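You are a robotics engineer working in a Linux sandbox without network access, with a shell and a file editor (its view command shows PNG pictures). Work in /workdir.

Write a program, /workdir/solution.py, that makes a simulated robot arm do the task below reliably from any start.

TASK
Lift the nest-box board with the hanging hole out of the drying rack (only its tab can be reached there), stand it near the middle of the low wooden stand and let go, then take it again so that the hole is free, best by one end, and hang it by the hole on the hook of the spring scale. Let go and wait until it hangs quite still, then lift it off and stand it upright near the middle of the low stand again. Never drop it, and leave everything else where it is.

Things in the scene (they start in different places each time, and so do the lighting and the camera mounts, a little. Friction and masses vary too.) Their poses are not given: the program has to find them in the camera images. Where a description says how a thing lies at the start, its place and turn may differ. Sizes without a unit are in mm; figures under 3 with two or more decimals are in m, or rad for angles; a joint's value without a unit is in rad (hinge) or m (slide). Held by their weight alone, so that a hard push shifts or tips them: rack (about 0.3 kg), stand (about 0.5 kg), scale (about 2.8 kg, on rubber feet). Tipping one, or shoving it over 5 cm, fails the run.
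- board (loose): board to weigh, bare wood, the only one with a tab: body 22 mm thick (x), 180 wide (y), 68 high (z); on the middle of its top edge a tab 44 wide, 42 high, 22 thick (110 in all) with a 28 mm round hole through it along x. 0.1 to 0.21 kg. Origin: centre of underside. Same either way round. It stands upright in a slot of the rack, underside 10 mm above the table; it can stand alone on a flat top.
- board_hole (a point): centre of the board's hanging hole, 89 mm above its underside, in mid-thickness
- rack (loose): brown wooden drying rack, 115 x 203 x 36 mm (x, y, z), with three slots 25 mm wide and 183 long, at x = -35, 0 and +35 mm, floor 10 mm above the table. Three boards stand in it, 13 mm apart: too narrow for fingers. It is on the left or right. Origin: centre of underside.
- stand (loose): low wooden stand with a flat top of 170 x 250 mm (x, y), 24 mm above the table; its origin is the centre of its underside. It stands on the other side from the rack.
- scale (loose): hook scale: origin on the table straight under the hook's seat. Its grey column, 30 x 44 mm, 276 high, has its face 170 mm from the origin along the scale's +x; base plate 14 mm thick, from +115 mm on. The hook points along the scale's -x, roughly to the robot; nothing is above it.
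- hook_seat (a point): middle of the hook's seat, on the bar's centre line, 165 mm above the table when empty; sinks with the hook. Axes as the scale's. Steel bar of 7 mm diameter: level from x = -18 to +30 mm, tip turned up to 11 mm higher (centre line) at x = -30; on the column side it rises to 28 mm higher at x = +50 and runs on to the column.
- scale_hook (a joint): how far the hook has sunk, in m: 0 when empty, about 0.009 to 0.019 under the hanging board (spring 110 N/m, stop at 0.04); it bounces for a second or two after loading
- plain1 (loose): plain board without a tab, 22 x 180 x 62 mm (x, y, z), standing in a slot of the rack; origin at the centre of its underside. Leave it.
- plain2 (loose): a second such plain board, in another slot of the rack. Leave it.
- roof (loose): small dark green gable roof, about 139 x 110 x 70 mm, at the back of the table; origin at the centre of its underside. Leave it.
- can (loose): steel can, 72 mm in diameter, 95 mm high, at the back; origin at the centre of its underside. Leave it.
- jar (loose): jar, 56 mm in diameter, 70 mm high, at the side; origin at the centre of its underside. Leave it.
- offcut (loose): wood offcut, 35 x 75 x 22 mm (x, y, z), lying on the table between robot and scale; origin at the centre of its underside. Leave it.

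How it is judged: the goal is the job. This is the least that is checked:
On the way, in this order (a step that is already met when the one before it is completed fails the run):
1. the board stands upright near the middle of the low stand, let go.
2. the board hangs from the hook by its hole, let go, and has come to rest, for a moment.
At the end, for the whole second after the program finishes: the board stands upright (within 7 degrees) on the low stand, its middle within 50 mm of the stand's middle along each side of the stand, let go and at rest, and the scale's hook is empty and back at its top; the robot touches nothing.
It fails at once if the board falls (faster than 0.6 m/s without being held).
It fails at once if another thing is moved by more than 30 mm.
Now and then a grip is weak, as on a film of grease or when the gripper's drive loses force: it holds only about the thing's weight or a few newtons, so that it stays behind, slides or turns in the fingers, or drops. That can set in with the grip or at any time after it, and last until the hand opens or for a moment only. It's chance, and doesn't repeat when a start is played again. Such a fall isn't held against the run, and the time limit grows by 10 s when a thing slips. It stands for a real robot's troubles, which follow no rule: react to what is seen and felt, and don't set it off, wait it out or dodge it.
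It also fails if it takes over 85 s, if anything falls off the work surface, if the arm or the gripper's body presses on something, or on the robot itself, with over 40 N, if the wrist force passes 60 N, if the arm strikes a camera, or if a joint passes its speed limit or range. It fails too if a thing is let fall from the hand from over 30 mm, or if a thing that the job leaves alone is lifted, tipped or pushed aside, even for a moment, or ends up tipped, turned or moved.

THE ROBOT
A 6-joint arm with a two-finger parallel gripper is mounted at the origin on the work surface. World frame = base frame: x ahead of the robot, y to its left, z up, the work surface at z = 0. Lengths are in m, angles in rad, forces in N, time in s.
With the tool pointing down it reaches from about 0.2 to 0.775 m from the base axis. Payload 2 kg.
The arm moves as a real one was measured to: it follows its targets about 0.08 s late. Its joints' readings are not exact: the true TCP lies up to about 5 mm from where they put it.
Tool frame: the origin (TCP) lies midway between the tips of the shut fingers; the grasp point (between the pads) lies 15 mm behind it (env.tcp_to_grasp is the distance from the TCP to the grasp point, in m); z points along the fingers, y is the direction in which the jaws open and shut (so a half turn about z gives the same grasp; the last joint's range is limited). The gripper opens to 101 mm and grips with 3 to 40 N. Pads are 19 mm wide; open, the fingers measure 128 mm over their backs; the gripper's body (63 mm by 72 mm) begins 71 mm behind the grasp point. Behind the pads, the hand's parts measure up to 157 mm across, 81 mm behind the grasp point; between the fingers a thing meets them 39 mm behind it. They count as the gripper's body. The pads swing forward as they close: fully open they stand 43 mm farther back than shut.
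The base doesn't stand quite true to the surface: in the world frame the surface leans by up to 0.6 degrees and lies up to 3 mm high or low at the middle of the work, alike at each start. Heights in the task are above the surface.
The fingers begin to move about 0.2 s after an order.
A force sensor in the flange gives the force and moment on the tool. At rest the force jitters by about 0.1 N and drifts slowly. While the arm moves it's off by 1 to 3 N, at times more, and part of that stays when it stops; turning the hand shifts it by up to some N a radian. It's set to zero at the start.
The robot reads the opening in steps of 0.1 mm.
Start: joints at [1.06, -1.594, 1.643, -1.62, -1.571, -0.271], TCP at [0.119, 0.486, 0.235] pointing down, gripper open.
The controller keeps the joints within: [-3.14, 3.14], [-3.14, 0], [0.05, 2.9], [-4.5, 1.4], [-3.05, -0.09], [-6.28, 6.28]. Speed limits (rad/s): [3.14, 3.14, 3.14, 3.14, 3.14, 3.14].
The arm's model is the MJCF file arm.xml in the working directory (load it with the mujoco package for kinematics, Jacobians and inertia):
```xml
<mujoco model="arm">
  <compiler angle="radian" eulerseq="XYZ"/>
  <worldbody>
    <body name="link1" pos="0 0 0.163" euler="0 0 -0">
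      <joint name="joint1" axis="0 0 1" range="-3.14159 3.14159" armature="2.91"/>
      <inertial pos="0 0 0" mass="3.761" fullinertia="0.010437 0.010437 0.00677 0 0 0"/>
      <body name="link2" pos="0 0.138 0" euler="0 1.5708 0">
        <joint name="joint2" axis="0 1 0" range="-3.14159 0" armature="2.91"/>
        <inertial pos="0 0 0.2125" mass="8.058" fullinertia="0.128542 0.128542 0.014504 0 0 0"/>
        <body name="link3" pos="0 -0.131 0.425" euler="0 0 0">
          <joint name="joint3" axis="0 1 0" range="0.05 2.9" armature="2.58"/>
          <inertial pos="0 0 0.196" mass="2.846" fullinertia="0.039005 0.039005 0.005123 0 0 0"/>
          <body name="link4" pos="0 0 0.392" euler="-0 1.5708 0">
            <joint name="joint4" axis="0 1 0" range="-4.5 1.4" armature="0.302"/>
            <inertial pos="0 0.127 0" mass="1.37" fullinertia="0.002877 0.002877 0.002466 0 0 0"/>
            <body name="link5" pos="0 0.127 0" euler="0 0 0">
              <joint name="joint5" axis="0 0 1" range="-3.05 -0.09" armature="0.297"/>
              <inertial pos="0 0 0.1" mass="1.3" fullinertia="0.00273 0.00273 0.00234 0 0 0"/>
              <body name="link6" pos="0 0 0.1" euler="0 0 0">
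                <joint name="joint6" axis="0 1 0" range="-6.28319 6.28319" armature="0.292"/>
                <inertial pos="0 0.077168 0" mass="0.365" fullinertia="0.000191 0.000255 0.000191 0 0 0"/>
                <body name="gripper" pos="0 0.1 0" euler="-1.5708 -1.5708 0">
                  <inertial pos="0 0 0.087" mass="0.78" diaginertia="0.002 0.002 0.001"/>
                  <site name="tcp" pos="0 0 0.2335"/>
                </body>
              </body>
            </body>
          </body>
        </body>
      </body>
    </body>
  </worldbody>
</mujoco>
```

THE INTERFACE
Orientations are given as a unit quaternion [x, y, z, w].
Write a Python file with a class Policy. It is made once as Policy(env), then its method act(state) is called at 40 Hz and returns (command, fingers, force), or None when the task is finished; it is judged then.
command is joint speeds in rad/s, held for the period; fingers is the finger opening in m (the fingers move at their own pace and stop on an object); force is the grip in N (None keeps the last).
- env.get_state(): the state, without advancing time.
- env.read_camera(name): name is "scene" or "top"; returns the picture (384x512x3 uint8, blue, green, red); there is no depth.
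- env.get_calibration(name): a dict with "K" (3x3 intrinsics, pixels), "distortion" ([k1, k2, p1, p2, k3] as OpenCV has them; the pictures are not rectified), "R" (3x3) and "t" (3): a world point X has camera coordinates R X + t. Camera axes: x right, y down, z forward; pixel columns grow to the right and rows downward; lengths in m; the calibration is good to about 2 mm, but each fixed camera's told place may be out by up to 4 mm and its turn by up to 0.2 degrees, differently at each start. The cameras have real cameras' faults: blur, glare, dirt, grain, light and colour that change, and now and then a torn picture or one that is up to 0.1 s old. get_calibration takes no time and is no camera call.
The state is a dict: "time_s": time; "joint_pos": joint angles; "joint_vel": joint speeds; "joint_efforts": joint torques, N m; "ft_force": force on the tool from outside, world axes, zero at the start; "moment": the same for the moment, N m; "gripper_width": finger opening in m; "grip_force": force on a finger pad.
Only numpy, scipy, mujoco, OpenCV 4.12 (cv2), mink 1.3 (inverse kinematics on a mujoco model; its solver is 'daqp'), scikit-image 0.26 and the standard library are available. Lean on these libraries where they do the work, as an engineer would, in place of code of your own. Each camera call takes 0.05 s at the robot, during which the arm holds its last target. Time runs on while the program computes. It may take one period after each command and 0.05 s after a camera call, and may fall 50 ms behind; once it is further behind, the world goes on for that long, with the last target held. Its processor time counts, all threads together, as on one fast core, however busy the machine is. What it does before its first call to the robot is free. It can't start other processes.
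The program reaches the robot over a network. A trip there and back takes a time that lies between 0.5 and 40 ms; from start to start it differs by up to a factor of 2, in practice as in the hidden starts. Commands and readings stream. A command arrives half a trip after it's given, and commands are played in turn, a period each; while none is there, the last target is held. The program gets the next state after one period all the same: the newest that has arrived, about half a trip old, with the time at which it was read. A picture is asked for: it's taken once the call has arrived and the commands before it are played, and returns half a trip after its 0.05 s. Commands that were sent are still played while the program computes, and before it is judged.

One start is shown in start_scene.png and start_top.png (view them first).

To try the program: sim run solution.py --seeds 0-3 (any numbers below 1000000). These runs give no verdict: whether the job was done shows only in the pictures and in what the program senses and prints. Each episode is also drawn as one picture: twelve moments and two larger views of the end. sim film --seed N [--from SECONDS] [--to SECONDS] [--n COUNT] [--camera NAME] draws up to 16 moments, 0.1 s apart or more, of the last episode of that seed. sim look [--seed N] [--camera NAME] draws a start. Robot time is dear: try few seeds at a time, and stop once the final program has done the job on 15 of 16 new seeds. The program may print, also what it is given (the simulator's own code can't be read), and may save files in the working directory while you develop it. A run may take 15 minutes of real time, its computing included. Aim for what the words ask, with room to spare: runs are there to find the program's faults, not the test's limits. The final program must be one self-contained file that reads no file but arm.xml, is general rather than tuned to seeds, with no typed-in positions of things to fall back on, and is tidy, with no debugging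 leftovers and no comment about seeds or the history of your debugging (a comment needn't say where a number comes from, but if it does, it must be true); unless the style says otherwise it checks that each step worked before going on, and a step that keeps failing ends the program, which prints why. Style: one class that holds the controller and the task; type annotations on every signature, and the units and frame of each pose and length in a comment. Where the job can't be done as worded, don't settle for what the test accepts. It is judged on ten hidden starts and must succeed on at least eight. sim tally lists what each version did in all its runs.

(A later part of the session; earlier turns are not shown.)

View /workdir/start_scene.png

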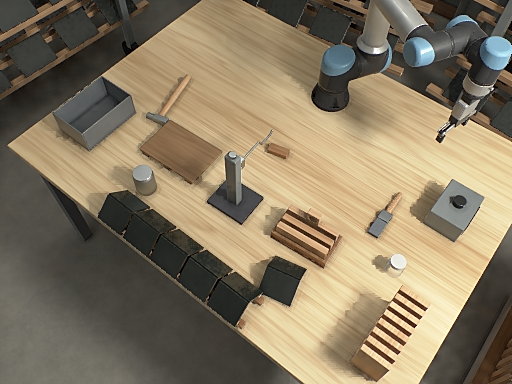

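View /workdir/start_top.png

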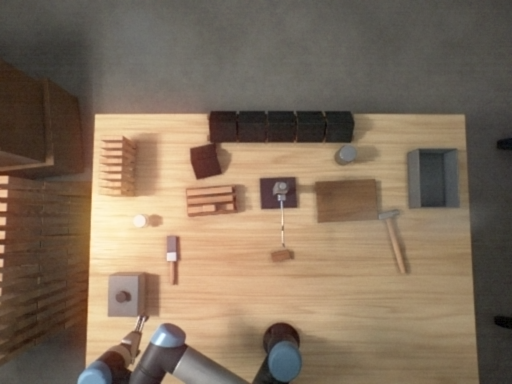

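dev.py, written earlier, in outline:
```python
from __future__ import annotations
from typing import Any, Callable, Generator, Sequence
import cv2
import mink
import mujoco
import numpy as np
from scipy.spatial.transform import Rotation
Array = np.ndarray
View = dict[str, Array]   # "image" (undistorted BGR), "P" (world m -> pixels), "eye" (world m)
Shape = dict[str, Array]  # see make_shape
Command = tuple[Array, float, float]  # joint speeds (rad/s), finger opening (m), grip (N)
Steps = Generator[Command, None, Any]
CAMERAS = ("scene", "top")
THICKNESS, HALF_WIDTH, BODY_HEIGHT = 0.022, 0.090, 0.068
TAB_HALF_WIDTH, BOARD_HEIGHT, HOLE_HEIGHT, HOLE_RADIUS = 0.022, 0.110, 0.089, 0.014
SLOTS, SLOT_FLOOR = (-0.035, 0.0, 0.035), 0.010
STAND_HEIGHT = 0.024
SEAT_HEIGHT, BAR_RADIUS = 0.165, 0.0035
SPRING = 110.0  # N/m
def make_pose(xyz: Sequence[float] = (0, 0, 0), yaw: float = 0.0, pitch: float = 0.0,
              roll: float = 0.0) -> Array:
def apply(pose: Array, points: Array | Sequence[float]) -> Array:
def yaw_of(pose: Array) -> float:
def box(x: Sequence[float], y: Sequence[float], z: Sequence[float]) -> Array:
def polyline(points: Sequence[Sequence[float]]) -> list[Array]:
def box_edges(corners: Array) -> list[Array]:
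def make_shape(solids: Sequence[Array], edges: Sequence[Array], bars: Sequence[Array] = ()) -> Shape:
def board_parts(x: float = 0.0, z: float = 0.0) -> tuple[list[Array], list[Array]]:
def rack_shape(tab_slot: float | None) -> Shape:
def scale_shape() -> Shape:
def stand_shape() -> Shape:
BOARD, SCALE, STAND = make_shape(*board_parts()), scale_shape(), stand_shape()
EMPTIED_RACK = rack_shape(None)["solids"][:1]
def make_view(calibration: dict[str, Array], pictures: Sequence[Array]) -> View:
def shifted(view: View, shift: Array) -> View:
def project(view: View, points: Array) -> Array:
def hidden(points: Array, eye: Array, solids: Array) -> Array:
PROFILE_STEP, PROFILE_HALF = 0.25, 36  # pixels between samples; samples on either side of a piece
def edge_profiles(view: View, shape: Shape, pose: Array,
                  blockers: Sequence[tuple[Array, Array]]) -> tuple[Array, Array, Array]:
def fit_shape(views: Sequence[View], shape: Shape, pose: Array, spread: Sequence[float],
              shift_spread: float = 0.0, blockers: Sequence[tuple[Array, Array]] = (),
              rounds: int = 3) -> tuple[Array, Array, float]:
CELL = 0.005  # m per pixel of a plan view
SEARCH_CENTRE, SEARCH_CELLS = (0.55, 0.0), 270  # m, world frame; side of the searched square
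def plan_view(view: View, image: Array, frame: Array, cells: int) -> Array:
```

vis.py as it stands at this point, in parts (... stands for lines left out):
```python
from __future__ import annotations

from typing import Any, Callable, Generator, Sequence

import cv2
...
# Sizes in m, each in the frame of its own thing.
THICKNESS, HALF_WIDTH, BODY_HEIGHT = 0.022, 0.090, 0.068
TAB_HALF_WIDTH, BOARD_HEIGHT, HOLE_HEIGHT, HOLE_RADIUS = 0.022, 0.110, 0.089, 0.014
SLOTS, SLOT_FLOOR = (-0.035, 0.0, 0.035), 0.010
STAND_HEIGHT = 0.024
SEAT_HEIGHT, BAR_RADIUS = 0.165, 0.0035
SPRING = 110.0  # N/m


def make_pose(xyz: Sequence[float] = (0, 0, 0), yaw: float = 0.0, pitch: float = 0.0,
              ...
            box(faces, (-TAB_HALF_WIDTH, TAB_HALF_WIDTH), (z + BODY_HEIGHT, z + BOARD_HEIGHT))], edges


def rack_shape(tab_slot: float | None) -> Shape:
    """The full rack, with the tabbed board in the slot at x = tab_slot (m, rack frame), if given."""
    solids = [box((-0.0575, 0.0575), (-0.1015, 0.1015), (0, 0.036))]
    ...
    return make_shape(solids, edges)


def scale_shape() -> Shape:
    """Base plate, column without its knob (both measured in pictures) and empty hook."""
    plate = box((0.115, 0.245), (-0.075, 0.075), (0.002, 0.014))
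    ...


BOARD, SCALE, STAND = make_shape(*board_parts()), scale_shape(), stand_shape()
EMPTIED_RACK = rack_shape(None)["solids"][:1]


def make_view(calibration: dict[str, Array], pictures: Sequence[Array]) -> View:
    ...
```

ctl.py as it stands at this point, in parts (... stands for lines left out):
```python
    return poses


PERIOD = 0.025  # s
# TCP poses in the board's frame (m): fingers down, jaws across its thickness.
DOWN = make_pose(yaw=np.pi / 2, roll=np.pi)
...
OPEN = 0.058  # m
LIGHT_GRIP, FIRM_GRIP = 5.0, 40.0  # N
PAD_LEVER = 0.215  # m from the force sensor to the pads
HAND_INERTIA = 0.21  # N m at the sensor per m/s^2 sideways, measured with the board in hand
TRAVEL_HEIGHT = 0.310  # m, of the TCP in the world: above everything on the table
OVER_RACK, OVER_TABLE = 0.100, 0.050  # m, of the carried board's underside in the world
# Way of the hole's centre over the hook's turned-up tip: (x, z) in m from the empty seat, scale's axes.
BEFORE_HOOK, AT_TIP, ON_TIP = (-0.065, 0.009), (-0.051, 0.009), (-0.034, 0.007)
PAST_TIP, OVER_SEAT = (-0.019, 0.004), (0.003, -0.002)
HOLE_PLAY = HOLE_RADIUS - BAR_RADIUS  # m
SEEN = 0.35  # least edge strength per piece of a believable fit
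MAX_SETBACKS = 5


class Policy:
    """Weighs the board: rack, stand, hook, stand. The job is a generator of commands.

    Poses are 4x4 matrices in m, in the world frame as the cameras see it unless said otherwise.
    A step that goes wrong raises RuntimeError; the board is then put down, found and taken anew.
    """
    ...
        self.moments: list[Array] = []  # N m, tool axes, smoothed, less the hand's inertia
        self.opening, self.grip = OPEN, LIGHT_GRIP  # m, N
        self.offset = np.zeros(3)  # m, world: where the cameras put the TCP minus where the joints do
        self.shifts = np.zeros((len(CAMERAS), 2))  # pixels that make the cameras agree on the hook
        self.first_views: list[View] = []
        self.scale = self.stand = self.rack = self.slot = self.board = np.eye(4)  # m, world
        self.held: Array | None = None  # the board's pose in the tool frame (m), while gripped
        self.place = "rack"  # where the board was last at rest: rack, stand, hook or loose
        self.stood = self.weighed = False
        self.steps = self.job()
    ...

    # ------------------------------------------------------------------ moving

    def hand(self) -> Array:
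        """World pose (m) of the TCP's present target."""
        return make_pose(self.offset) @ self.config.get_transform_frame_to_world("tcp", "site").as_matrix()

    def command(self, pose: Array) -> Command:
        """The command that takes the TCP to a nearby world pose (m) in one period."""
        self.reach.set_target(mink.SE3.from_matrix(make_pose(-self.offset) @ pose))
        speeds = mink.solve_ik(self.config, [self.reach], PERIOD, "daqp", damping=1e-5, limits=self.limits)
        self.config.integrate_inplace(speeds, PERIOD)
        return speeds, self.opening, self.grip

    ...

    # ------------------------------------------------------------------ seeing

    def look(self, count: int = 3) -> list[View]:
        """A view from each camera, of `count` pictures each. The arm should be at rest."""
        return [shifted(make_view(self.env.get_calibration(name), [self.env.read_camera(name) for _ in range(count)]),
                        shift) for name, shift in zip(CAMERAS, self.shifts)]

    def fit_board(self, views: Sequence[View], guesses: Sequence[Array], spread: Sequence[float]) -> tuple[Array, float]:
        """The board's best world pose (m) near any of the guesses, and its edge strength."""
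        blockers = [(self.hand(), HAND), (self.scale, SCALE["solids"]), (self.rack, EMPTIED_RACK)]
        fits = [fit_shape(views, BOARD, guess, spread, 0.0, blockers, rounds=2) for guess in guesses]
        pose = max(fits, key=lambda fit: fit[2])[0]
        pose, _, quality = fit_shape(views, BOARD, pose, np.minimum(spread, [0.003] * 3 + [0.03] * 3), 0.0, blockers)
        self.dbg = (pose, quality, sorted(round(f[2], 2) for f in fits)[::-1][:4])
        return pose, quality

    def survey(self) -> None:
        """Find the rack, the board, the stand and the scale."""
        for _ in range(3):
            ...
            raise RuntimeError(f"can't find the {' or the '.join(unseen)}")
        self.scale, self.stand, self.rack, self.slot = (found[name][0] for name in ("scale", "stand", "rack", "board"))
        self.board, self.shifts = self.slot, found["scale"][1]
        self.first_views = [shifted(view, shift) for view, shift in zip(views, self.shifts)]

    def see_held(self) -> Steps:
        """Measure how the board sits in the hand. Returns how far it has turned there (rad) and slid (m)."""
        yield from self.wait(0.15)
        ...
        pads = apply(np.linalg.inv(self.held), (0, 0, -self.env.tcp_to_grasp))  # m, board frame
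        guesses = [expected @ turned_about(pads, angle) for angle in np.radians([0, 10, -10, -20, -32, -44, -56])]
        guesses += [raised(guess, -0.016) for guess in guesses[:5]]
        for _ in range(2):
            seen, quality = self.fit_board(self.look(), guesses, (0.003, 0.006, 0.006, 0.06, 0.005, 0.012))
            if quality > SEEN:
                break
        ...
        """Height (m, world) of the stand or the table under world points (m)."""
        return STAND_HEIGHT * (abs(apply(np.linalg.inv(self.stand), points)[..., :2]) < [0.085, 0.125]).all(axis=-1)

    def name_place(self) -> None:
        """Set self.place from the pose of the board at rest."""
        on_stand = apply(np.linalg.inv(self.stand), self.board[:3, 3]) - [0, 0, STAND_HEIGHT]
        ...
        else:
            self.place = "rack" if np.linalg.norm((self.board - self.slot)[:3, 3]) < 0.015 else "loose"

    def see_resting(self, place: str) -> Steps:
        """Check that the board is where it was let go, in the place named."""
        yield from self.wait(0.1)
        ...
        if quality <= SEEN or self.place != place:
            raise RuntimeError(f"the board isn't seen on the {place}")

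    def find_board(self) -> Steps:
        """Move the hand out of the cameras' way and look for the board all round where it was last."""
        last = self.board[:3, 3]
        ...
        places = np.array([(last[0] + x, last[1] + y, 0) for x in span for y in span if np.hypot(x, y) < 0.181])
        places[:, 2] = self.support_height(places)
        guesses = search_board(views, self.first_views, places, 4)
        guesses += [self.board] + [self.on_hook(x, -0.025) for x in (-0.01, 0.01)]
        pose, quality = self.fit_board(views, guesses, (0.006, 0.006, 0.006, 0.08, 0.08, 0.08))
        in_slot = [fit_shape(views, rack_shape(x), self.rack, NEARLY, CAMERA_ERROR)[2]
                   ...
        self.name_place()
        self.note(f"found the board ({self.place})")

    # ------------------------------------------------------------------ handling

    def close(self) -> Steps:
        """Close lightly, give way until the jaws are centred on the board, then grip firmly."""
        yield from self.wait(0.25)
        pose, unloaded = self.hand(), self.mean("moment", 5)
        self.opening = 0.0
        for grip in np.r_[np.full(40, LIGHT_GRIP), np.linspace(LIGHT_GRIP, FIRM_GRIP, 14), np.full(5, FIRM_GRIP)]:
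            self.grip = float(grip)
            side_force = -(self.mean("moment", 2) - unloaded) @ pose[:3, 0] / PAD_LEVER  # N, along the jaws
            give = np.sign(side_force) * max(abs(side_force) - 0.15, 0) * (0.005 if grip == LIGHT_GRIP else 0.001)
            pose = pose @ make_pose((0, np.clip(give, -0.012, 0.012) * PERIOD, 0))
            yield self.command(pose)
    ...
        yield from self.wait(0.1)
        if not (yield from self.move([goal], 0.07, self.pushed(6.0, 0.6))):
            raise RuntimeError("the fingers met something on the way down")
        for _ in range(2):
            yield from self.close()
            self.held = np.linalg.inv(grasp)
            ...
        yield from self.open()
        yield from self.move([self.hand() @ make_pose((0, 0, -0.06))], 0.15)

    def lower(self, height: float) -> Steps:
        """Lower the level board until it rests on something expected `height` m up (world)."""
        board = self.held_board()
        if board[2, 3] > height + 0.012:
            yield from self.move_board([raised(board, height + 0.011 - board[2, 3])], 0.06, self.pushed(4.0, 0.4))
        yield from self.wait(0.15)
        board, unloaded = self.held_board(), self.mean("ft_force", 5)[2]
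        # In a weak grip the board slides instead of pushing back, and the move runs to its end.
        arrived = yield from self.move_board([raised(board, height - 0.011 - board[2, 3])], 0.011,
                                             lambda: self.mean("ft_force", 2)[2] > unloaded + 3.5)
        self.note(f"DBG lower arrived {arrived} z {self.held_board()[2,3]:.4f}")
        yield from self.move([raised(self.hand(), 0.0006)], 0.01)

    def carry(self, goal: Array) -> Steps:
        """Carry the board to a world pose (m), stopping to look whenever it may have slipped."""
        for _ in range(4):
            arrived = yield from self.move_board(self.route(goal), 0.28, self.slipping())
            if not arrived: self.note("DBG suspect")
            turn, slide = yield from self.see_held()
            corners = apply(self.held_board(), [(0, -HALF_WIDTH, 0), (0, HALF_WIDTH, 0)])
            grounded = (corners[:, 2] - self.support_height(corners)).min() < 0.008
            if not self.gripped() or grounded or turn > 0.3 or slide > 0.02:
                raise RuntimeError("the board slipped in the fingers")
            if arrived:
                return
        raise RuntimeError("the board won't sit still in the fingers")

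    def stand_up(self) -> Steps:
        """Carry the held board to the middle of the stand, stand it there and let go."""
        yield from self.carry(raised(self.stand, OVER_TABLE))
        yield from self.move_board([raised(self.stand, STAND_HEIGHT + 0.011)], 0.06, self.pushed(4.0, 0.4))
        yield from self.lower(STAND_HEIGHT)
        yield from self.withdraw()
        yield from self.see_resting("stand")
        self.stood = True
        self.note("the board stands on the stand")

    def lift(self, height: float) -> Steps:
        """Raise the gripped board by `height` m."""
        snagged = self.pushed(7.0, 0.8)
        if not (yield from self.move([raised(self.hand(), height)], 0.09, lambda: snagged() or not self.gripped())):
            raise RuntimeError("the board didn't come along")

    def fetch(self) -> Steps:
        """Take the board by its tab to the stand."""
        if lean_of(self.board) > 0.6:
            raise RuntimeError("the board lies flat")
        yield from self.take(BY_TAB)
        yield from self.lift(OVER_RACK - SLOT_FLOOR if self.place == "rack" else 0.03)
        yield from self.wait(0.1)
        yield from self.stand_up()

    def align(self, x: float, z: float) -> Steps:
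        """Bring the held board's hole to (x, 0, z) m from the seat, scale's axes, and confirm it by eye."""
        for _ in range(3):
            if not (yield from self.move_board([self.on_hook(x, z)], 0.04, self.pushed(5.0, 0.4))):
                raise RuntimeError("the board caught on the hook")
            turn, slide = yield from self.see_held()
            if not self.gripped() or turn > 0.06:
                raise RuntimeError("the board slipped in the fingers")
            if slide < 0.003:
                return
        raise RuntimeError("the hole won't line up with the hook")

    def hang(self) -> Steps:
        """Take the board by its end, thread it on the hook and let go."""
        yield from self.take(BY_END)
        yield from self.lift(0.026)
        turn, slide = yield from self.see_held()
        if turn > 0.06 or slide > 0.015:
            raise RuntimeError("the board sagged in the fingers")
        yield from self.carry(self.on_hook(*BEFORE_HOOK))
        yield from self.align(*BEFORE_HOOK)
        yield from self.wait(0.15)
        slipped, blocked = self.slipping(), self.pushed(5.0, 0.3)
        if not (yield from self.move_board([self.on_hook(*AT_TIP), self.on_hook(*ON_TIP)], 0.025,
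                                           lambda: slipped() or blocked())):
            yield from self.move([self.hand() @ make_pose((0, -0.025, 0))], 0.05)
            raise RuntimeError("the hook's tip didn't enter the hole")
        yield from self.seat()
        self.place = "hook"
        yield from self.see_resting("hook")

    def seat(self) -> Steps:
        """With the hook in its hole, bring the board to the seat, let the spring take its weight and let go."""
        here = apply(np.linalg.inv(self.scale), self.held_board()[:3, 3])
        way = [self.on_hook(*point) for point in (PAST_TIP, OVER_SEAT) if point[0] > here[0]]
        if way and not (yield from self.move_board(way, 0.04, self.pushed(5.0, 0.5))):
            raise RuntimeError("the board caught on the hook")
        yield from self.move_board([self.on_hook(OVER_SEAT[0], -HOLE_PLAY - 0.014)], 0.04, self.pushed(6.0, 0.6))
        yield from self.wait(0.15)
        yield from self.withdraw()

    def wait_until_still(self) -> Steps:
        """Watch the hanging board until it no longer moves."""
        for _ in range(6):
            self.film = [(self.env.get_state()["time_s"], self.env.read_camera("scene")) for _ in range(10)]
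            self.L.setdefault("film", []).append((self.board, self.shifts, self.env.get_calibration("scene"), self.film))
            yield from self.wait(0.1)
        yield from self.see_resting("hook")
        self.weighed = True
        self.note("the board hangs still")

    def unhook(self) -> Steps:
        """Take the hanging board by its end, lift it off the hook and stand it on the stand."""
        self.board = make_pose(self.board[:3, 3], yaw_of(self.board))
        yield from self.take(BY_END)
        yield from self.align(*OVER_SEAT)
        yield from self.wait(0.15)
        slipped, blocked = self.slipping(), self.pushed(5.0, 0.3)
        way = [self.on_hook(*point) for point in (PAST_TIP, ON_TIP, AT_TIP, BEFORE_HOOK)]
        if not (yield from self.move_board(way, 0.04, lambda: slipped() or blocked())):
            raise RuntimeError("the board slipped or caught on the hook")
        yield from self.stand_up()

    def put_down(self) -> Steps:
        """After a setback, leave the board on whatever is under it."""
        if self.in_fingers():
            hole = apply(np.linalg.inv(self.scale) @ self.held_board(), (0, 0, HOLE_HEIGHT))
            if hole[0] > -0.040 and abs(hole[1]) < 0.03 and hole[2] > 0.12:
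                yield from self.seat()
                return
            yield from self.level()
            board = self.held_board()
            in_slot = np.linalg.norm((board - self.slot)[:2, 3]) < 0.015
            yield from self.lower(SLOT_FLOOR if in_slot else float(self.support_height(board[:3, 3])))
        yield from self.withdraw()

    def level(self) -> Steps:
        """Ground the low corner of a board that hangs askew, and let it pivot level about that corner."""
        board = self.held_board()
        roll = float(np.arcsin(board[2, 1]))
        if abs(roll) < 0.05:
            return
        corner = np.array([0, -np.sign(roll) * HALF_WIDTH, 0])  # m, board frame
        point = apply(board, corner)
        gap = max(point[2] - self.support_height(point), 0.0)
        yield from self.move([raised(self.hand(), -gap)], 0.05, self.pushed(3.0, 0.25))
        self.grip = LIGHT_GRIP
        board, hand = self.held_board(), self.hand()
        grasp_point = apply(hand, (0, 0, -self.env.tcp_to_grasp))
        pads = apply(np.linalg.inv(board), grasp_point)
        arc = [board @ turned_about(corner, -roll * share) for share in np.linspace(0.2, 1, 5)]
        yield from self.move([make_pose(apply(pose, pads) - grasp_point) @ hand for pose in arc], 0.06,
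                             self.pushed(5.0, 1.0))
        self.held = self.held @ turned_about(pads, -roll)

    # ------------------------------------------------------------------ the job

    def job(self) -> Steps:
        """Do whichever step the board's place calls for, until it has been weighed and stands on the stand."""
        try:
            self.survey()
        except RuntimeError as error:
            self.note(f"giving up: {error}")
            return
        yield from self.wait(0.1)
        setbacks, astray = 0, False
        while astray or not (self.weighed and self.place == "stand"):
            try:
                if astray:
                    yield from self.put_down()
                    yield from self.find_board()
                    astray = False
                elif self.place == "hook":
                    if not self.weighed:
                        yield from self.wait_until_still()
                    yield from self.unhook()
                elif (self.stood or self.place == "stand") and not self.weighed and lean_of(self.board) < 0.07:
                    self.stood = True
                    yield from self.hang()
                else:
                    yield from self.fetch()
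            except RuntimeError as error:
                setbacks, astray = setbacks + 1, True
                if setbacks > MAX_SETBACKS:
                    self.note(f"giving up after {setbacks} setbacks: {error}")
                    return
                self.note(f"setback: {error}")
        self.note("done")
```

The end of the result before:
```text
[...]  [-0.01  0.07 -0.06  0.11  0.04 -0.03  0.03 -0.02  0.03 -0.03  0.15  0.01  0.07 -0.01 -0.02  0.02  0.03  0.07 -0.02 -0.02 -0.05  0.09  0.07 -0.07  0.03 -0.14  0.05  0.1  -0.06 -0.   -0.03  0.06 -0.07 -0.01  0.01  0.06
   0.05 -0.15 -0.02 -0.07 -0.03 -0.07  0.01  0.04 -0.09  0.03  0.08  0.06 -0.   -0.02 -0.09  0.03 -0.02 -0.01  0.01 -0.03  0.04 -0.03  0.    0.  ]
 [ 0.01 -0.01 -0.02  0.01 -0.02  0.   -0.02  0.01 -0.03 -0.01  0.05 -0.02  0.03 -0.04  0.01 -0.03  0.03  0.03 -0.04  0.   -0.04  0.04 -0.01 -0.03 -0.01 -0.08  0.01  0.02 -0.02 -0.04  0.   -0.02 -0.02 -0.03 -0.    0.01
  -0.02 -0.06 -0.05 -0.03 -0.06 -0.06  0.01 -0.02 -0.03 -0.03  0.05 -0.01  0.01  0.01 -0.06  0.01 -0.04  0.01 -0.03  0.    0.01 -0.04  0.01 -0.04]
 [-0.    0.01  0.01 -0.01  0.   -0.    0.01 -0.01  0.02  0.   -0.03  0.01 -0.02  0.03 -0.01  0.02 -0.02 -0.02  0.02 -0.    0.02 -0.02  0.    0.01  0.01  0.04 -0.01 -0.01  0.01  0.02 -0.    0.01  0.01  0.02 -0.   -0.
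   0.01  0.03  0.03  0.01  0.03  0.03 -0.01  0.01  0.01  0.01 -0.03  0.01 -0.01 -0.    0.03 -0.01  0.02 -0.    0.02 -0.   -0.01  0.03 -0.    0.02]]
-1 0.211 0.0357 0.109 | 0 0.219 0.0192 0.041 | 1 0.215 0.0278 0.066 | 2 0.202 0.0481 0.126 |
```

```bash
cd /workdir; cat > t6.py <<'E'
import pickle,glob,numpy as np,cv2,time
import dev as m
np.set_printoptions(precision=2,suppress=True,linewidth=220)
def sway(view,pose,pictures):
    corners=m.project(view,m.apply(pose,m.BOARD['pieces'].reshape(-1,3)))
    lo,hi=corners.min(0).astype(int)-3,corners.max(0).astype(int)+5
    crops=[cv2.cvtColor(p[lo[1]:hi[1],lo[0]:hi[0]],cv2.COLOR_BGR2GRAY).astype(np.float32) for p in pictures]
    mask=np.zeros(crops[0].shape,np.uint8); cv2.fillConvexPoly(mask,cv2.convexHull((corners-lo).round().astype(np.int32)),1); mask=cv2.dilate(mask,np.ones((3,3)))
    ref=np.median(crops,0).astype(np.float32); out=[]
    for c in crops:
        w=cv2.findTransformECC(ref,c,np.eye(2,3,dtype=np.float32),cv2.MOTION_EUCLIDEAN,(3,20,1e-5),mask,3)[1]
        d=(corners-lo)@w[:,:2].T+w[:,2]-(corners-lo); out.append(np.r_[d.mean(0),w[1,0]*25,np.sqrt((d**2).sum(1).mean())])
    return np.array(out)
for f in sorted(glob.glob('data/r*.pkl')):
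    L=pickle.load(open(f,'rb'))
    if 'film' in L:
        fr=[im for b,s,c,F in L['film'] for tt,im in F]; b,s,c,_=L['film'][0]
        v=m.shifted(m.make_view(c,fr[:1]),s[0]); t=time.time(); print(sway(v,b,fr)[:36].T,time.time()-t)
E
python t6.py
```

```text
[[-0.01  0.   -0.   -0.    0.01 -0.02  0.01 -0.01  0.   -0.01  0.   -0.01  0.01  0.01  0.    0.01  0.    0.01 -0.01  0.   -0.01  0.   -0.01  0.01 -0.01 -0.    0.01 -0.01  0.   -0.01  0.01 -0.   -0.   -0.02  0.   -0.01]
 [ 0.01  0.02 -0.    0.01 -0.01  0.    0.    0.01 -0.    0.01  0.    0.   -0.   -0.01  0.01 -0.01 -0.01 -0.02  0.01  0.    0.01  0.    0.   -0.    0.01  0.01 -0.    0.    0.    0.   -0.01  0.01 -0.    0.01  0.    0.01]
 [-0.    0.01  0.    0.01  0.01 -0.01  0.02 -0.    0.02  0.    0.02 -0.    0.01 -0.01  0.01  0.01 -0.01 -0.   -0.    0.01  0.01  0.02 -0.01  0.02 -0.    0.01  0.02 -0.    0.01 -0.01  0.02  0.    0.01 -0.    0.01  0.  ]
 [ 0.01  0.02  0.01  0.01  0.01  0.02  0.02  0.01  0.01  0.02  0.01  0.01  0.01  0.01  0.01  0.02  0.01  0.02  0.01  0.01  0.01  0.01  0.01  0.01  0.01  0.01  0.02  0.01  0.01  0.01  0.02  0.01  0.01  0.02  0.01  0.02]] 0.031193017959594727
[[-0.    0.01  0.    0.01  0.02 -0.    0.01  0.01  0.01  0.   -0.    0.01 -0.01  0.01 -0.    0.01  0.   -0.01  0.01  0.    0.   -0.    0.01  0.01  0.    0.   -0.    0.01 -0.01  0.01  0.    0.01  0.    0.01  0.01  0.  ]
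 [-0.02  0.02 -0.04  0.01  0.03 -0.03  0.01 -0.04  0.02 -0.02  0.    0.01 -0.02  0.02 -0.02  0.01 -0.03 -0.01  0.02 -0.02 -0.01 -0.01  0.01 -0.02  0.02 -0.01 -0.    0.01 -0.03  0.02 -0.03  0.02 -0.02  0.01 -0.01  0.01]
 [ 0.01 -0.01  0.02 -0.03 -0.    0.01 -0.02  0.01 -0.02  0.02 -0.01  0.02  0.01  0.    0.01 -0.01  0.01  0.    0.01  0.    0.03 -0.   -0.02  0.02 -0.02  0.03 -0.01  0.02  0.01 -0.    0.02 -0.02  0.02 -0.01  0.02 -0.02]
 [ 0.03  0.02  0.04  0.02  0.03  0.03  0.02  0.05  0.02  0.03  0.01  0.02  0.02  0.02  0.02  0.02  0.03  0.01  0.02  0.02  0.02  0.01  0.02  0.02  0.02  0.02  0.    0.02  0.03  0.02  0.03  0.02  0.03  0.02  0.02  0.02]] 0.023341655731201172
```

```bash
cd /workdir; python - <<'E'
s=open('vis.py').read()
old=s[s.index('def rack_shape'):s.index('def scale_shape')]
new='''def rack_shape(slot: float | None, filled: bool = True) -> Shape:
    """The rack with plain boards in all slots but that at x = slot (m, rack frame): empty, or with the board."""
    solids = [box((-0.0575, 0.0575), (-0.1015, 0.1015), (0, 0.036))]
    solids += [box((x - THICKNESS / 2, x + THICKNESS / 2), (-HALF_WIDTH, HALF_WIDTH), (SLOT_FLOOR, RACK_HEIGHT))
               for x in SLOTS if x != slot]
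    edges = [edge for solid in solids for edge in box_edges(solid)]
    if slot is not None and filled:
        more_solids, more_edges = board_parts(slot, SLOT_FLOOR)
        solids, edges = solids + more_solids, edges + more_edges
    return make_shape(solids, edges)


'''
s=s.replace(old,new).replace('\nEMPTIED_RACK = rack_shape(None)["solids"][:1]','')
s=s.replace("SLOTS, SLOT_FLOOR = (-0.035, 0.0, 0.035), 0.010","SLOTS, SLOT_FLOOR, RACK_HEIGHT = (-0.035, 0.0, 0.035), 0.010, 0.072  # height with the plain boards")
s=s.replace("SPRING = 110.0  # N/m\n","")
open('vis.py','w').write(s)

s=open('ctl.py').read()
def sub(a,b,new):
    global s
    i=s.index(a); j=s.index(b,i); s=s[:i]+new+s[j:]
def rep(a,b):
    global s
    assert a in s,a
    s=s.replace(a,b)
rep('PERIOD = 0.025  # s','''def sway(view: View, pose: Array, pictures: Sequence[Array]) -> float:
    """How far (pixels) the board at a world pose moves about in a series of pictures."""
    outline = project(view, apply(pose, BOARD["pieces"].reshape(-1, 3)))
    low, high = outline.min(axis=0).astype(int) - 3, outline.max(axis=0).astype(int) + 5
    outline -= low
    crops = [cv2.cvtColor(picture[low[1]:high[1], low[0]:high[0]], cv2.COLOR_BGR2GRAY).astype(np.float32)
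             for picture in pictures]
    mask = cv2.fillConvexPoly(np.zeros(crops[0].shape, np.uint8), cv2.convexHull(np.int32(outline.round())), 1)
    usual, distances = np.median(crops, axis=0), []
    for crop in crops:
        try:
            warp = cv2.findTransformECC(usual, crop, np.eye(2, 3, dtype=np.float32), cv2.MOTION_EUCLIDEAN,
                                        (cv2.TERM_CRITERIA_COUNT, 8, 0), cv2.dilate(mask, np.ones((3, 3))), 3)[1]
            distances.append(np.linalg.norm(outline @ warp[:, :2].T + warp[:, 2] - outline, axis=1).mean())
        except cv2.error:  # too unlike the others to be aligned
            distances.append(10.0)
    return float(np.percentile(distances, 75))


PERIOD = 0.025  # s''')
rep("HAND_INERTIA = 0.21","HAND_INERTIA = 0.23")
rep('''        self.shifts = np.zeros((len(CAMERAS), 2))''','''        self.slope = 0.0  # rise of the table along the base's y, m per m
        self.shifts = np.zeros((len(CAMERAS), 2))''')
rep("        self.held: Array | None","        self.slot_x = 0.0  # m, rack frame: the slot that the board came from\n        self.held: Array | None")
rep("Poses are 4x4 matrices in m, in the world frame as the cameras see it unless said otherwise.","Poses are 4x4 matrices in m. World poses are as the cameras see them, with heights above the table.")
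sub("    def hand(self)","        speeds = mink",'''    def hand(self) -> Array:
        """World pose (m) of the TCP's present target."""
        pose = make_pose(self.offset) @ self.config.get_transform_frame_to_world("tcp", "site").as_matrix()
        return raised(pose, -self.slope * pose[1, 3])

    def command(self, pose: Array) -> Command:
        """The command that takes the TCP to a nearby world pose (m) in one period."""
        self.reach.set_target(mink.SE3.from_matrix(make_pose(-self.offset) @ raised(pose, self.slope * pose[1, 3])))
''')
sub("    def look(self","    def survey",'''    def look(self, count: int = 3) -> list[View]:
        """A view from each camera, of `count` pictures each. The arm should be at rest."""
        return [shifted(make_view(self.env.get_calibration(name), [self.env.read_camera(name) for _ in range(count)]),
                        shift) for name, shift in zip(CAMERAS, self.shifts)]

    def fit_board(self, views: Sequence[View], guesses: Sequence[Array], spread: Sequence[float],
                  rounds: int = 3) -> tuple[Array, float]:
        """The board's best world pose (m) within about `spread` (m, rad) of a guess, and its edge strength."""
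        blockers = [(self.hand(), HAND), (self.scale, SCALE["solids"]),
                    (self.rack, rack_shape(self.slot_x, filled=False)["solids"])]
        pose, _, quality = max((fit_shape(views, BOARD, guess, spread, 0.0, blockers, rounds) for guess in guesses),
                               key=lambda fit: fit[2])
        return pose, quality

''')
rep('''        self.first_views = [shifted(''','''        self.slot_x = min(SLOTS, key=lambda x: abs(x - (np.linalg.inv(self.rack) @ self.slot)[0, 3]))
        self.first_views = [shifted(''')
sub("    def see_held","    def name_place",'''    def pads(self) -> Array:
        """The grasp point (m) in the held board's frame."""
        return apply(np.linalg.inv(self.held), (0, 0, -self.env.tcp_to_grasp))

    def see_held(self, at_hook: bool = False) -> Steps:
        """Measure where the held board is. Returns how far it has slipped: turn (rad) and slide (m).

        The cameras are poor at height, so it is corrected only after a slip, or by the hook, on which they agree.
        """
        yield from self.wait(0.2)
        expected, pads = self.held_board(), self.pads()
        slips = [expected @ turned_about(pads, angle) for angle in np.radians([-8, 8, -18, 18, -30, -42, -54])]
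        slips += [raised(guess, -0.015) for guess in [expected, *slips[:5]]]
        for _ in range(2):
            if not self.in_fingers():
                raise RuntimeError("the board has left the fingers")
            views = self.look()
            firm, quality = self.fit_board(views, [expected], (0.004, 0.005, 0.001 if at_hook else 0.002,
                                                               0.003, 0.003, 0.005))
            slipped, slip_quality = self.fit_board(views, slips, (0.002, 0.005, 0.005, 0.05, 0.003, 0.005), 2)
            yield from self.wait(0.15)
            if max(quality, slip_quality) > SEEN:
                break
        else:
            raise RuntimeError("can't see the board in the hand")
        has_slipped = slip_quality > 1.25 * quality
        moved = np.linalg.inv(expected) @ (slipped if has_slipped else firm)
        across, *slide = apply(moved, pads) - pads
        turn = float(np.arctan2(moved[2, 1], moved[1, 1]))
        self.note(f"DBG held q {quality:.2f} slip q {slip_quality:.2f} slide {np.round(np.r_[across,slide]*1e3,1)} turn {np.degrees(turn):.1f}")
        if not has_slipped:
            turn, slide[1] = 0.0, slide[1] * at_hook
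        # The jaws fix the board across its thickness, so what is off that way is the arm's error.
        self.offset = self.offset + expected[:3, 0] * [1, 1, 0] * across
        self.held = self.held @ make_pose((0, *slide)) @ turned_about(pads, turn)
        return (abs(turn), float(np.hypot(*slide))) if has_slipped else (0.0, 0.0)

    def support_height(self, points: Array) -> Array:
        """Height (m) of the stand, the rack's boards or the table under world points (m)."""
        over = [(abs(apply(np.linalg.inv(pose), points)[..., :2]) < half_size).all(axis=-1)
                for pose, half_size in ((self.stand, [0.085, 0.125]), (self.rack, [0.0575, 0.1015]))]
        return STAND_HEIGHT * over[0] + RACK_HEIGHT * over[1]

    def clearance(self) -> float:
        """Least height (m) of the held board's underside above what is under it."""
        underside = apply(self.held_board(), np.linspace((0, -HALF_WIDTH, 0), (0, HALF_WIDTH, 0), 7))
        return float((underside[:, 2] - self.support_height(underside)).min())

''')
sub("    def see_resting","    def find_board",'''    def see_standing(self) -> Steps:
        """Check that the board stands on the stand where it was let go."""
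        yield from self.wait(0.1)
        self.board = make_pose((*self.board[:2, 3], STAND_HEIGHT), yaw_of(self.board))
        pose, quality = self.fit_board(self.look(), [self.board], (0.005, 0.006, 0.002, 0.01, 0.01, 0.03))
        self.note(f"DBG standing q {quality:.2f} {np.round((np.linalg.inv(self.board)@pose)[:3,3]*1e3,1)} lean {np.degrees(lean_of(pose)):.1f}")
        if np.linalg.norm((pose - self.board)[:2, 3]) > 0.005:
            self.board = make_pose((*pose[:2, 3], STAND_HEIGHT), yaw_of(pose))
        self.name_place()
        if quality < SEEN_CLEARLY or self.place != "stand":
            raise RuntimeError("the board isn't seen standing on the stand")

    def see_hanging(self) -> Steps:
        """Check that the board hangs on the hook, and measure how far the hook has sunk."""
        yield from self.wait(0.1)
        along = apply(np.linalg.inv(self.scale), self.board[:3, 3])[0]
        pose, quality = self.fit_board(self.look(), [self.on_hook(along, HANGING)],
                                       (0.0015, 0.0015, 0.005, 0.02, 0.01, 0.03))
        self.note(f"DBG hanging q {quality:.2f} {np.round((np.linalg.inv(self.on_hook(0,0))@pose)[:3,3]*1e3,1)} lean {np.degrees(lean_of(pose)):.1f}")
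        self.board = make_pose(pose[:3, 3], yaw_of(pose))
        self.name_place()
        if quality < SEEN or self.place != "hook":
            raise RuntimeError("the board isn't seen hanging on the hook")

''')
sub("        guesses += [self.board] +","    # ------------------------------------------------------------------ handling",'''        guesses += [self.board] + [self.on_hook(x, HANGING) for x in (-0.01, 0.01)]
        pose, quality = self.fit_board(views, guesses, (0.006, 0.006, 0.004, 0.06, 0.06, 0.08))
        filled, empty = (fit_shape(views, rack_shape(self.slot_x, each), self.rack, NEARLY, CAMERA_ERROR)[2]
                         for each in (True, False))
        self.note(f"DBG find {quality:.2f} rack {filled:.2f} {empty:.2f} {np.round(pose[:3],3).tolist()}")
        if self.place == "rack" and filled > empty:
            pose = self.slot
        elif quality < SEEN:
            raise RuntimeError("can't find the board")
        self.board = facing_forward(pose)
        support = float(self.support_height(self.board[:3, 3]))
        if lean_of(self.board) < 0.07 and abs(self.board[2, 3] - support) < 0.012:
            self.board, _ = self.fit_board(views, [make_pose((*pose[:2, 3], support), yaw_of(self.board))],
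                                           (0.004, 0.004, 0, 0, 0, 0.02))
        self.name_place()
        self.note(f"found the board ({self.place})")

''')
rep("(0.005 if grip == LIGHT_GRIP else 0.001)","(0.0035 if grip == LIGHT_GRIP else 0.0007)")
rep("np.full(40, LIGHT_GRIP)","np.full(44, LIGHT_GRIP)")
rep('''SEEN = 0.35  # least edge strength per piece of a believable fit''','''HANGING = BAR_RADIUS - HOLE_RADIUS - 0.014  # the same z for a hanging board of middling weight
SEEN, SEEN_CLEARLY = 0.35, 0.50  # least edge strength per piece of a believable fit''')
rep("HOLE_PLAY = HOLE_RADIUS - BAR_RADIUS  # m\n","")
rep('''        for _ in range(2):
            yield from self.close()''','''        yield from self.wait(0.25)
        self.unloaded = self.mean("ft_force", 5)[2]
        for _ in range(2):
            yield from self.close()''')
rep('''        yield from self.wait(0.25)
        pose, unloaded = self.hand()''','''        pose, unloaded = self.hand()''')
rep('''        self.place = "rack"  #''','''        self.unloaded = 0.0  # N, world z: the force reading just before the last grip
        self.place = "rack"  #''')
sub("    def lower(self","    # ------------------------------------------------------------------ the job",'''    def lower(self, height: float) -> Steps:
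        """Lower the level board onto something expected `height` m up. Returns whether it felt the touch."""
        board = self.held_board()
        if board[2, 3] > height + 0.012:
            if not (yield from self.move_board([raised(board, height + 0.011 - board[2, 3])], 0.03,
                                               self.pushed(3.5, 0.4))):
                return True
        yield from self.wait(0.2)
        board, hanging = self.held_board(), self.mean("ft_force", 5)[2]
        # In a weak grip the board slides instead of pushing back, and the move runs to its end.
        arrived = yield from self.move_board([raised(board, height - 0.011 - board[2, 3])], 0.011,
                                             lambda: self.mean("ft_force", 2)[2] > hanging + 3.5)
        yield from self.move([raised(self.hand(), 0.0012)], 0.015)  # takes back the overshoot
        self.note(f"DBG lower arrived {arrived} z {self.held_board()[2,3]:.4f}")
        return not arrived

    def lift(self, height: float) -> Steps:
        """Raise the board just gripped by `height` m."""
        if not (yield from self.move([raised(self.hand(), height)], 0.09,
                                     lambda: not self.gripped() or self.mean("ft_force", 3)[2] < self.unloaded - 7)):
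            raise RuntimeError("the board didn't come along")
        yield from self.wait(0.15)

    def carry(self, goal: Array, at_hook: bool = False) -> Steps:
        """Carry the board to a world pose (m); look at it there, and whenever it may have slipped."""
        for _ in range(5):
            arrived = yield from self.move_board(self.route(goal), 0.28, self.slipping())
            if not arrived: self.note("DBG suspect")
            turn, slide = yield from self.see_held(at_hook and arrived)
            if not self.gripped() or turn > 0.25 or slide > 0.02 or (turn + slide > 0 and self.clearance() < 0.008):
                raise RuntimeError("the board slipped in the fingers")
            if arrived:
                return
        raise RuntimeError("the board won't sit still in the fingers")

    def stand_up(self) -> Steps:
        """Carry the held board to the middle of the stand, stand it there and let go."""
        gripped_at = self.board[:3, 3]
        yield from self.carry(raised(self.stand, OVER_TABLE))
        yield from self.move_board([raised(self.stand, STAND_HEIGHT + 0.011)], 0.04, self.pushed(4.0, 0.4))
        if (yield from self.lower(STAND_HEIGHT)) and self.place == "rack":
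            # The board has now touched down on both sides of the table, which gives the table's slope.
            _, run, rise = self.held_board()[:3, 3] - [0, gripped_at[1], STAND_HEIGHT]
            self.slope = float(np.clip(rise / run, -MAX_SLOPE, MAX_SLOPE))
            self.note(f"DBG slope {rise/run:.4f}")
        yield from self.withdraw()
        yield from self.see_standing()
        self.note("the board stands on the stand")

    def fetch(self) -> Steps:
        """Take the board by its tab to the stand."""
        if lean_of(self.board) > 0.6:
            raise RuntimeError("the board lies flat")
        yield from self.take(BY_TAB)
        near_rack = np.linalg.norm((self.board - self.rack)[:2, 3]) < 0.2
        yield from self.lift(max(OVER_RACK * near_rack - self.board[2, 3], 0.03))
        yield from self.stand_up()

    def check_at_hook(self) -> Steps:
        """Look at the board by the hook, where it must not have slipped."""
        turn, slide = yield from self.see_held(at_hook=True)
        if not self.gripped() or turn > 0.06 or slide > 0.008:
            raise RuntimeError("the board slipped in the fingers")

    def align(self, x: float, z: float) -> Steps:
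        """Bring the held board's hole to (x, 0, z) m from the seat, scale's axes, and confirm it by eye."""
        goal = self.on_hook(x, z)
        for _ in range(4):
            close = np.linalg.norm((self.held_board() - goal)[:3, 3]) < 0.003 and lean_of(self.held_board()) < 0.03
            if not (yield from self.move_board([goal], 0.04, self.pushed(5.0, 0.5))):
                raise RuntimeError("the board caught on the hook")
            if close:
                return
            yield from self.check_at_hook()
        raise RuntimeError("the hole won't line up with the hook")

    def slide_along_hook(self, way: Sequence[tuple[float, float]], speed: float) -> Steps:
        """Move the hole through points (x, z) m from the seat at `speed` (m/s). Returns False if blocked."""
        direction = np.sign(way[-1][0] - way[0][0])
        yield from self.wait(0.15)
        for _ in range(3):
            here = apply(np.linalg.inv(self.scale), self.held_board()[:3, 3])[0]
            ahead = [point for point in way[:-1] if (point[0] - here) * direction > 0] + [way[-1]]
            slipped, blocked = self.slipping(), self.pushed(5.0, 0.3)
            if (yield from self.move_board([self.on_hook(*point) for point in ahead], speed,
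                                           lambda: slipped() or blocked())):
                return True
            self.note(f"DBG stopped on hook {blocked()}")
            if blocked():
                break
            yield from self.check_at_hook()
        return False

    def hang(self) -> Steps:
        """Take the board by its end, thread it on the hook and let go."""
        yield from self.take(BY_END)
        yield from self.lift(0.026)
        if any((yield from self.see_held())):
            raise RuntimeError("the board sagged in the fingers")
        yield from self.carry(self.on_hook(*BEFORE_HOOK), at_hook=True)
        for _ in range(2):
            yield from self.align(*BEFORE_HOOK)
            if (yield from self.slide_along_hook([AT_TIP, ON_TIP, PAST_TIP, OVER_SEAT], 0.03)):
                break
            self.note("the hook's tip missed the hole: backing off")
            yield from self.move_board([self.on_hook(*BEFORE_HOOK)], 0.04, self.pushed(8.0, 1.5))
            yield from self.check_at_hook()
        else:
            raise RuntimeError("can't thread the board on the hook")
        yield from self.rest_on_hook()
        yield from self.see_hanging()

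    def rest_on_hook(self) -> Steps:
        """With the hook through its hole, lower the board until the spring carries it, and let go."""
        yield from self.move_board([self.on_hook(OVER_SEAT[0], HANGING)], 0.04, self.pushed(6.0, 0.8))
        yield from self.wait(0.1)
        yield from self.withdraw()

    def wait_until_still(self) -> Steps:
        """Watch the hanging board until it has been still for two spells in a row."""
        calibration, still = self.env.get_calibration("scene"), 0
        for spell in range(14):
            pictures = [self.env.read_camera("scene") for _ in range(12)]
            motion = sway(shifted(make_view(calibration, pictures[:1]), self.shifts[0]), self.board, pictures)
            self.note(f"DBG sway {motion:.3f}")
            still = still + 1 if motion < 0.06 + 0.01 * spell else 0  # pixels; widens, for very grainy pictures
            yield from self.wait(0.1)
            if still == 2:
                return
        raise RuntimeError("the board keeps swinging")

    def unhook(self) -> Steps:
        """Take the hanging board by its end, lift it off the hook and stand it on the stand."""
        yield from self.take(BY_END)
        yield from self.align(*OVER_SEAT)
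        if not (yield from self.slide_along_hook([PAST_TIP, ON_TIP, AT_TIP, BEFORE_HOOK], 0.04)):
            raise RuntimeError("the board caught on the hook")
        yield from self.stand_up()

    def put_down(self) -> Steps:
        """After a setback, leave the board safely: on the hook, in its slot, on the stand or on the table."""
        if self.in_fingers():
            with contextlib.suppress(RuntimeError):
                yield from self.see_held()
        if self.in_fingers():
            board = self.held_board()
            x, y, z = apply(np.linalg.inv(self.scale) @ board, (0, 0, HOLE_HEIGHT)) - [0, 0, SEAT_HEIGHT]
            if -0.042 < x < 0.04 and abs(y) < 0.018 and z > -0.04:
                self.grip = 2 * LIGHT_GRIP  # so that it can turn level in the fingers
                self.held = self.held @ turned_about(self.pads(), -np.arcsin(board[2, 1]))
                yield from self.move_board([self.on_hook(OVER_SEAT[0], min(z, 0.0))], 0.04, self.pushed(6.0, 0.8))
                yield from self.rest_on_hook()
                return
            if np.linalg.norm((apply(board, self.pads()) - self.slot[:3, 3])[:2]) < 0.02:
                yield from self.level(SLOT_FLOOR)
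                yield from self.lower(SLOT_FLOOR)
            else:
                if self.clearance() > 0.01 and (self.gripped() or board[2, 3] > RACK_HEIGHT) and lean_of(board) < 0.25:
                    yield from self.move_board(self.route(raised(self.stand, OVER_TABLE)), 0.2, self.slipping())
                    with contextlib.suppress(RuntimeError):
                        yield from self.see_held()
                if self.in_fingers():
                    yield from self.level(None)
                    yield from self.lower(self.held_board()[2, 3] - self.clearance())
        yield from self.withdraw()

    def level(self, floor: float | None) -> Steps:
        """Ground the low corner of a board that hangs askew, and let it pivot level about that corner.

        floor: height (m) of what is under it, if that isn't the stand or the table.
        """
        board = self.held_board()
        roll = float(np.arcsin(board[2, 1]))
        if abs(roll) < 0.05:
            return
        corner = np.array([0, -np.sign(roll) * HALF_WIDTH, 0])  # m, board frame
        gap = self.clearance() if floor is None else apply(board, corner)[2] - floor
        yield from self.move([raised(self.hand(), -max(gap, 0.0))], 0.05, self.pushed(3.0, 0.25))
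        self.grip = LIGHT_GRIP
        yield from self.wait(0.2)
        board, hand, pads = self.held_board(), self.hand(), self.pads()
        arc = [apply(board @ turned_about(corner, -roll * share), pads) for share in np.linspace(0.2, 0.95, 5)]
        yield from self.move([make_pose(point - apply(board, pads)) @ hand for point in arc], 0.05,
                             self.pushed(4.0, 1.0))
        self.held = self.held @ turned_about(pads, -roll)

''')
rep('''                    if not self.weighed:
                        yield from self.wait_until_still()
''','''                    if not self.weighed:
                        yield from self.wait_until_still()
                        yield from self.see_hanging()
                        self.weighed = True
                        self.note("the board hangs still")
''')
rep("MAX_SETBACKS = 5","MAX_SLOPE = 0.0105  # of the table, m per m\nMAX_SETBACKS = 5")
open('ctl.py','w').write(s)
s=open('vis.py').read(); s=s.replace("from typing","import contextlib\nfrom typing"); open('vis.py','w').write(s)
E
mv data/r*.pkl old/; cat vis.py ctl.py wrap.py > dev.py; sim run dev.py --seeds 0-3
```

```text
seed 0: ran (69.91 s, 2.16 s of it while the program computed)
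  peaks (forces smoothed over 0.04 s; joint_speed as a share of its limit): {'wrist_N': 11.57, 'joint_speed': 0.59}
  printed:
      7.4 s  DBG closed [-0.  2. -0.] w 0.0212 f 34.4
     12.4 s  DBG held q 1.01 slip q 1.02 slide [-2.  -8.7  2.9] turn 0.0
     14.1 s  DBG lower arrived False z 0.0289
     14.1 s  DBG slope 0.0095
     15.5 s  DBG standing q 0.96 [-1.5  0.3  5.2] lean 0.4
     15.5 s  the board stands on the stand
     19.9 s  DBG closed [ 0.  -0.2 -0. ] w 0.0212 f 34.5
     21.4 s  DBG held q 1.20 slip q 1.24 slide [-3.3 -0.9  4.5] turn 0.0
     24.0 s  DBG held q 0.71 slip q 0.76 slide [0.  0.9 2.1] turn 0.0
     29.0 s  DBG hanging q 0.82 [  3.    1.  -15.2] lean 0.8
     29.0 s  DBG sway 0.288
     30.4 s  DBG sway 0.145
     31.3 s  DBG sway 0.232
     32.2 s  DBG sway 0.223
     33.1 s  DBG sway 0.272
     34.0 s  DBG sway 0.189
     35.0 s  DBG sway 0.148
     35.9 s  DBG sway 0.231
     36.8 s  DBG sway 0.192
     37.7 s  DBG sway 0.131
     38.6 s  DBG sway 0.241
     39.6 s  DBG sway 0.141
     40.5 s  DBG sway 0.097
     41.5 s  DBG hanging q 0.82 [  3.7   0.9 -14.9] lean 0.6
     41.5 s  the board hangs still
     45.3 s  DBG closed [ 0. -0. -0.] w 0.0212 f 35.3
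     46.7 s  DBG held q 0.41 slip q 0.73 slide [ 0.7 -1.9 -3. ] turn -8.8
     46.7 s  setback: the board slipped in the fingers
     47.6 s  DBG held q 0.71 slip q 0.70 slide [ 0.  -0.2  1.6] turn -0.1
     51.4 s  DBG find 0.85 rack 0.58 0.80 [[0.999, 0.043, 0.01, 0.494], [-0.042, 0.997, -0.069, -0.009], [-0.013, 0.069, 0.998, 0.061]]
     51.4 s  found the board (hook)
     56.8 s  DBG closed [ 0.  0. -0.] w 0.0218 f 7.4
     56.8 s  the grip is weak or empty: opening
     58.8 s  DBG closed [ 0.  0. -0.] w 0.0212 f 35.2
     60.4 s  DBG held q 0.82 slip q 0.85 slide [0.6 0.5 0.8] turn -0.1
     65.3 s  DBG held q 1.13 slip q 1.15 slide [ 0.5 -3.   1.5] turn -0.2
     66.8 s  DBG lower arrived False z 0.0314
     68.1 s  DBG standing q 1.07 [-1.9 -0.3  2.9] lean 0.7
     68.1 s  the board stands on the stand
     68.1 s  done
    data/r1799225099993592154.pkl
seed 1: ran (48.18 s, 1.43 s of it while the program computed)
  peaks (forces smoothed over 0.04 s; joint_speed as a share of its limit): {'wrist_N': 11.27, 'joint_speed': 0.42}
  printed:
      6.4 s  DBG closed [ 0.   1.6 -0. ] w 0.0211 f 34.7
     11.8 s  DBG held q 1.04 slip q 1.06 slide [1.8 4.4 4.5] turn 0.0
     14.4 s  DBG lower arrived False z 0.0193
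     14.4 s  DBG slope 0.0079
     15.8 s  DBG standing q 1.10 [1.4 0.8 2.6] lean 0.3
     15.8 s  the board stands on the stand
     20.1 s  DBG closed [-0.  -0.1 -0. ] w 0.0212 f 34.6
     21.7 s  DBG held q 1.05 slip q 1.06 slide [2.6 1.  2.5] turn -0.0
     24.2 s  DBG held q 0.81 slip q 0.82 slide [-4.6 -6.2  0.2] turn -0.1
     25.5 s  DBG held q 0.78 slip q 0.81 slide [-1.   1.3 -0.5] turn 0.0
     30.6 s  DBG hanging q 0.73 [  4.6   1.3 -22.6] lean 0.7
     30.6 s  DBG sway 0.018
     31.9 s  DBG sway 0.018
     32.9 s  DBG hanging q 0.71 [  4.3   1.  -23.5] lean 0.7
     32.9 s  the board hangs still
     36.7 s  DBG closed [ 0. -0. -0.] w 0.0212 f 35.2
     38.3 s  DBG held q 0.80 slip q 0.83 slide [ 1.  -0.3 -0. ] turn 0.1
     43.2 s  DBG held q 1.08 slip q 1.08 slide [3.9 5.3 2.3] turn 0.1
     45.1 s  DBG lower arrived False z 0.0270
     46.5 s  DBG standing q 1.13 [-0.2 -0.2  3.5] lean 0.2
     46.5 s  the board stands on the stand
     46.5 s  done
    data/r1799225054908778121.pkl
seed 2: ran (54.08 s, 1.59 s of it while the program computed)
  peaks (forces smoothed over 0.04 s; joint_speed as a share of its limit): {'wrist_N': 11.53, 'joint_speed': 0.3}
  printed:
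      6.5 s  DBG closed [ 0. -0. -0.] w 0.0211 f 34.5
     11.9 s  DBG held q 0.86 slip q 0.88 slide [-2.6  4.3  2.5] turn 0.0
     14.5 s  DBG lower arrived False z 0.0193
     14.5 s  DBG slope 0.0087
     15.8 s  DBG standing q 0.68 [-0.6  1.4  1.4] lean 0.5
     15.8 s  the board stands on the stand
     20.2 s  DBG closed [-0. -0. -0.] w 0.0219 f 3.4
     20.2 s  the grip is weak or empty: opening
     22.3 s  DBG closed [-0.  -0.1 -0. ] w 0.0212 f 34.7
     23.9 s  DBG held q 0.81 slip q 0.81 slide [0.7 1.8 0.5] turn 0.0
     25.2 s  DBG suspect
     26.1 s  DBG held q 0.88 slip q 0.86 slide [ 0.8 -1.  -0.3] turn 0.0
     28.0 s  DBG held q 0.91 slip q 0.91 slide [ 0.8 -1.2  0.8] turn -0.1
     33.1 s  DBG hanging q 0.83 [  0.2  -1.6 -24.1] lean 1.0
     33.1 s  DBG sway 0.074
     34.4 s  DBG sway 0.042
     35.4 s  DBG sway 0.041
     36.5 s  DBG hanging q 0.84 [ -0.6  -1.7 -25.4] lean 0.9
     36.5 s  the board hangs still
     40.2 s  DBG closed [ 0.   0.1 -0. ] w 0.0213 f 34.7
     42.0 s  DBG held q 0.93 slip q 0.94 slide [-1.7 -1.2  0.1] turn 0.0
     45.0 s  DBG suspect
     45.9 s  DBG held q 0.86 slip q 0.86 slide [1.7 1.9 1.8] turn -0.0
     48.5 s  DBG held q 0.82 slip q 0.84 slide [-0.1  2.6  3.2] turn 0.0
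     51.0 s  DBG lower arrived False z 0.0207
     52.3 s  DBG standing q 0.69 [-1.4  1.4  0.6] lean 0.3
     52.3 s  the board stands on the stand
     52.3 s  done
    data/r1799225061988360649.pkl
seed 3: ran (46.9 s, 1.31 s of it while the program computed)
  peaks (forces smoothed over 0.04 s; joint_speed as a share of its limit): {'wrist_N': 12.53, 'joint_speed': 0.6}
  printed:
      7.5 s  DBG closed [-0.  0. -0.] w 0.0212 f 34.5
     12.8 s  DBG held q 1.00 slip q 1.00 slide [-0.2 -3.8 -1.7] turn 0.1
     14.6 s  DBG lower arrived False z 0.0289
     14.6 s  DBG slope 0.0090
     15.9 s  DBG standing q 1.02 [-1.3  0.   0.6] lean 0.1
     15.9 s  the board stands on the stand
     20.2 s  DBG closed [ 0.  -0.2 -0. ] w 0.0212 f 34.5
     21.8 s  DBG held q 1.30 slip q 1.31 slide [-1.2  0.9  1.6] turn -0.0
     24.4 s  DBG held q 1.00 slip q 1.02 slide [-0.5 -0.  -0.1] turn 0.0
     29.4 s  DBG hanging q 0.92 [  3.3   0.6 -25.2] lean 1.7
     29.4 s  DBG sway 0.022
     30.7 s  DBG sway 0.020
     31.7 s  DBG hanging q 0.90 [  3.3   0.5 -25.7] lean 1.6
     31.7 s  the board hangs still
     35.4 s  DBG closed [ 0.  0. -0.] w 0.0212 f 35.3
     37.1 s  DBG held q 1.00 slip q 1.00 slide [0.1 0.6 0.1] turn -0.0
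     41.9 s  DBG held q 1.28 slip q 1.32 slide [ 0.2 -2.4  1.2] turn -0.1
     43.9 s  DBG lower arrived False z 0.0262
     45.2 s  DBG standing q 1.22 [-0.2 -1.4  1.8] lean 0.2
     45.2 s  the board stands on the stand
     45.2 s  done
    data/r1799225051380894222.pkl
seed 0 drawn, picture: /workdir/pics/film_27_0.png
seed 1 drawn, picture: /workdir/pics/film_27_1.png
seed 2 drawn, picture: /workdir/pics/film_27_2.png
seed 3 drawn, picture: /workdir/pics/film_27_3.png
4 run
```

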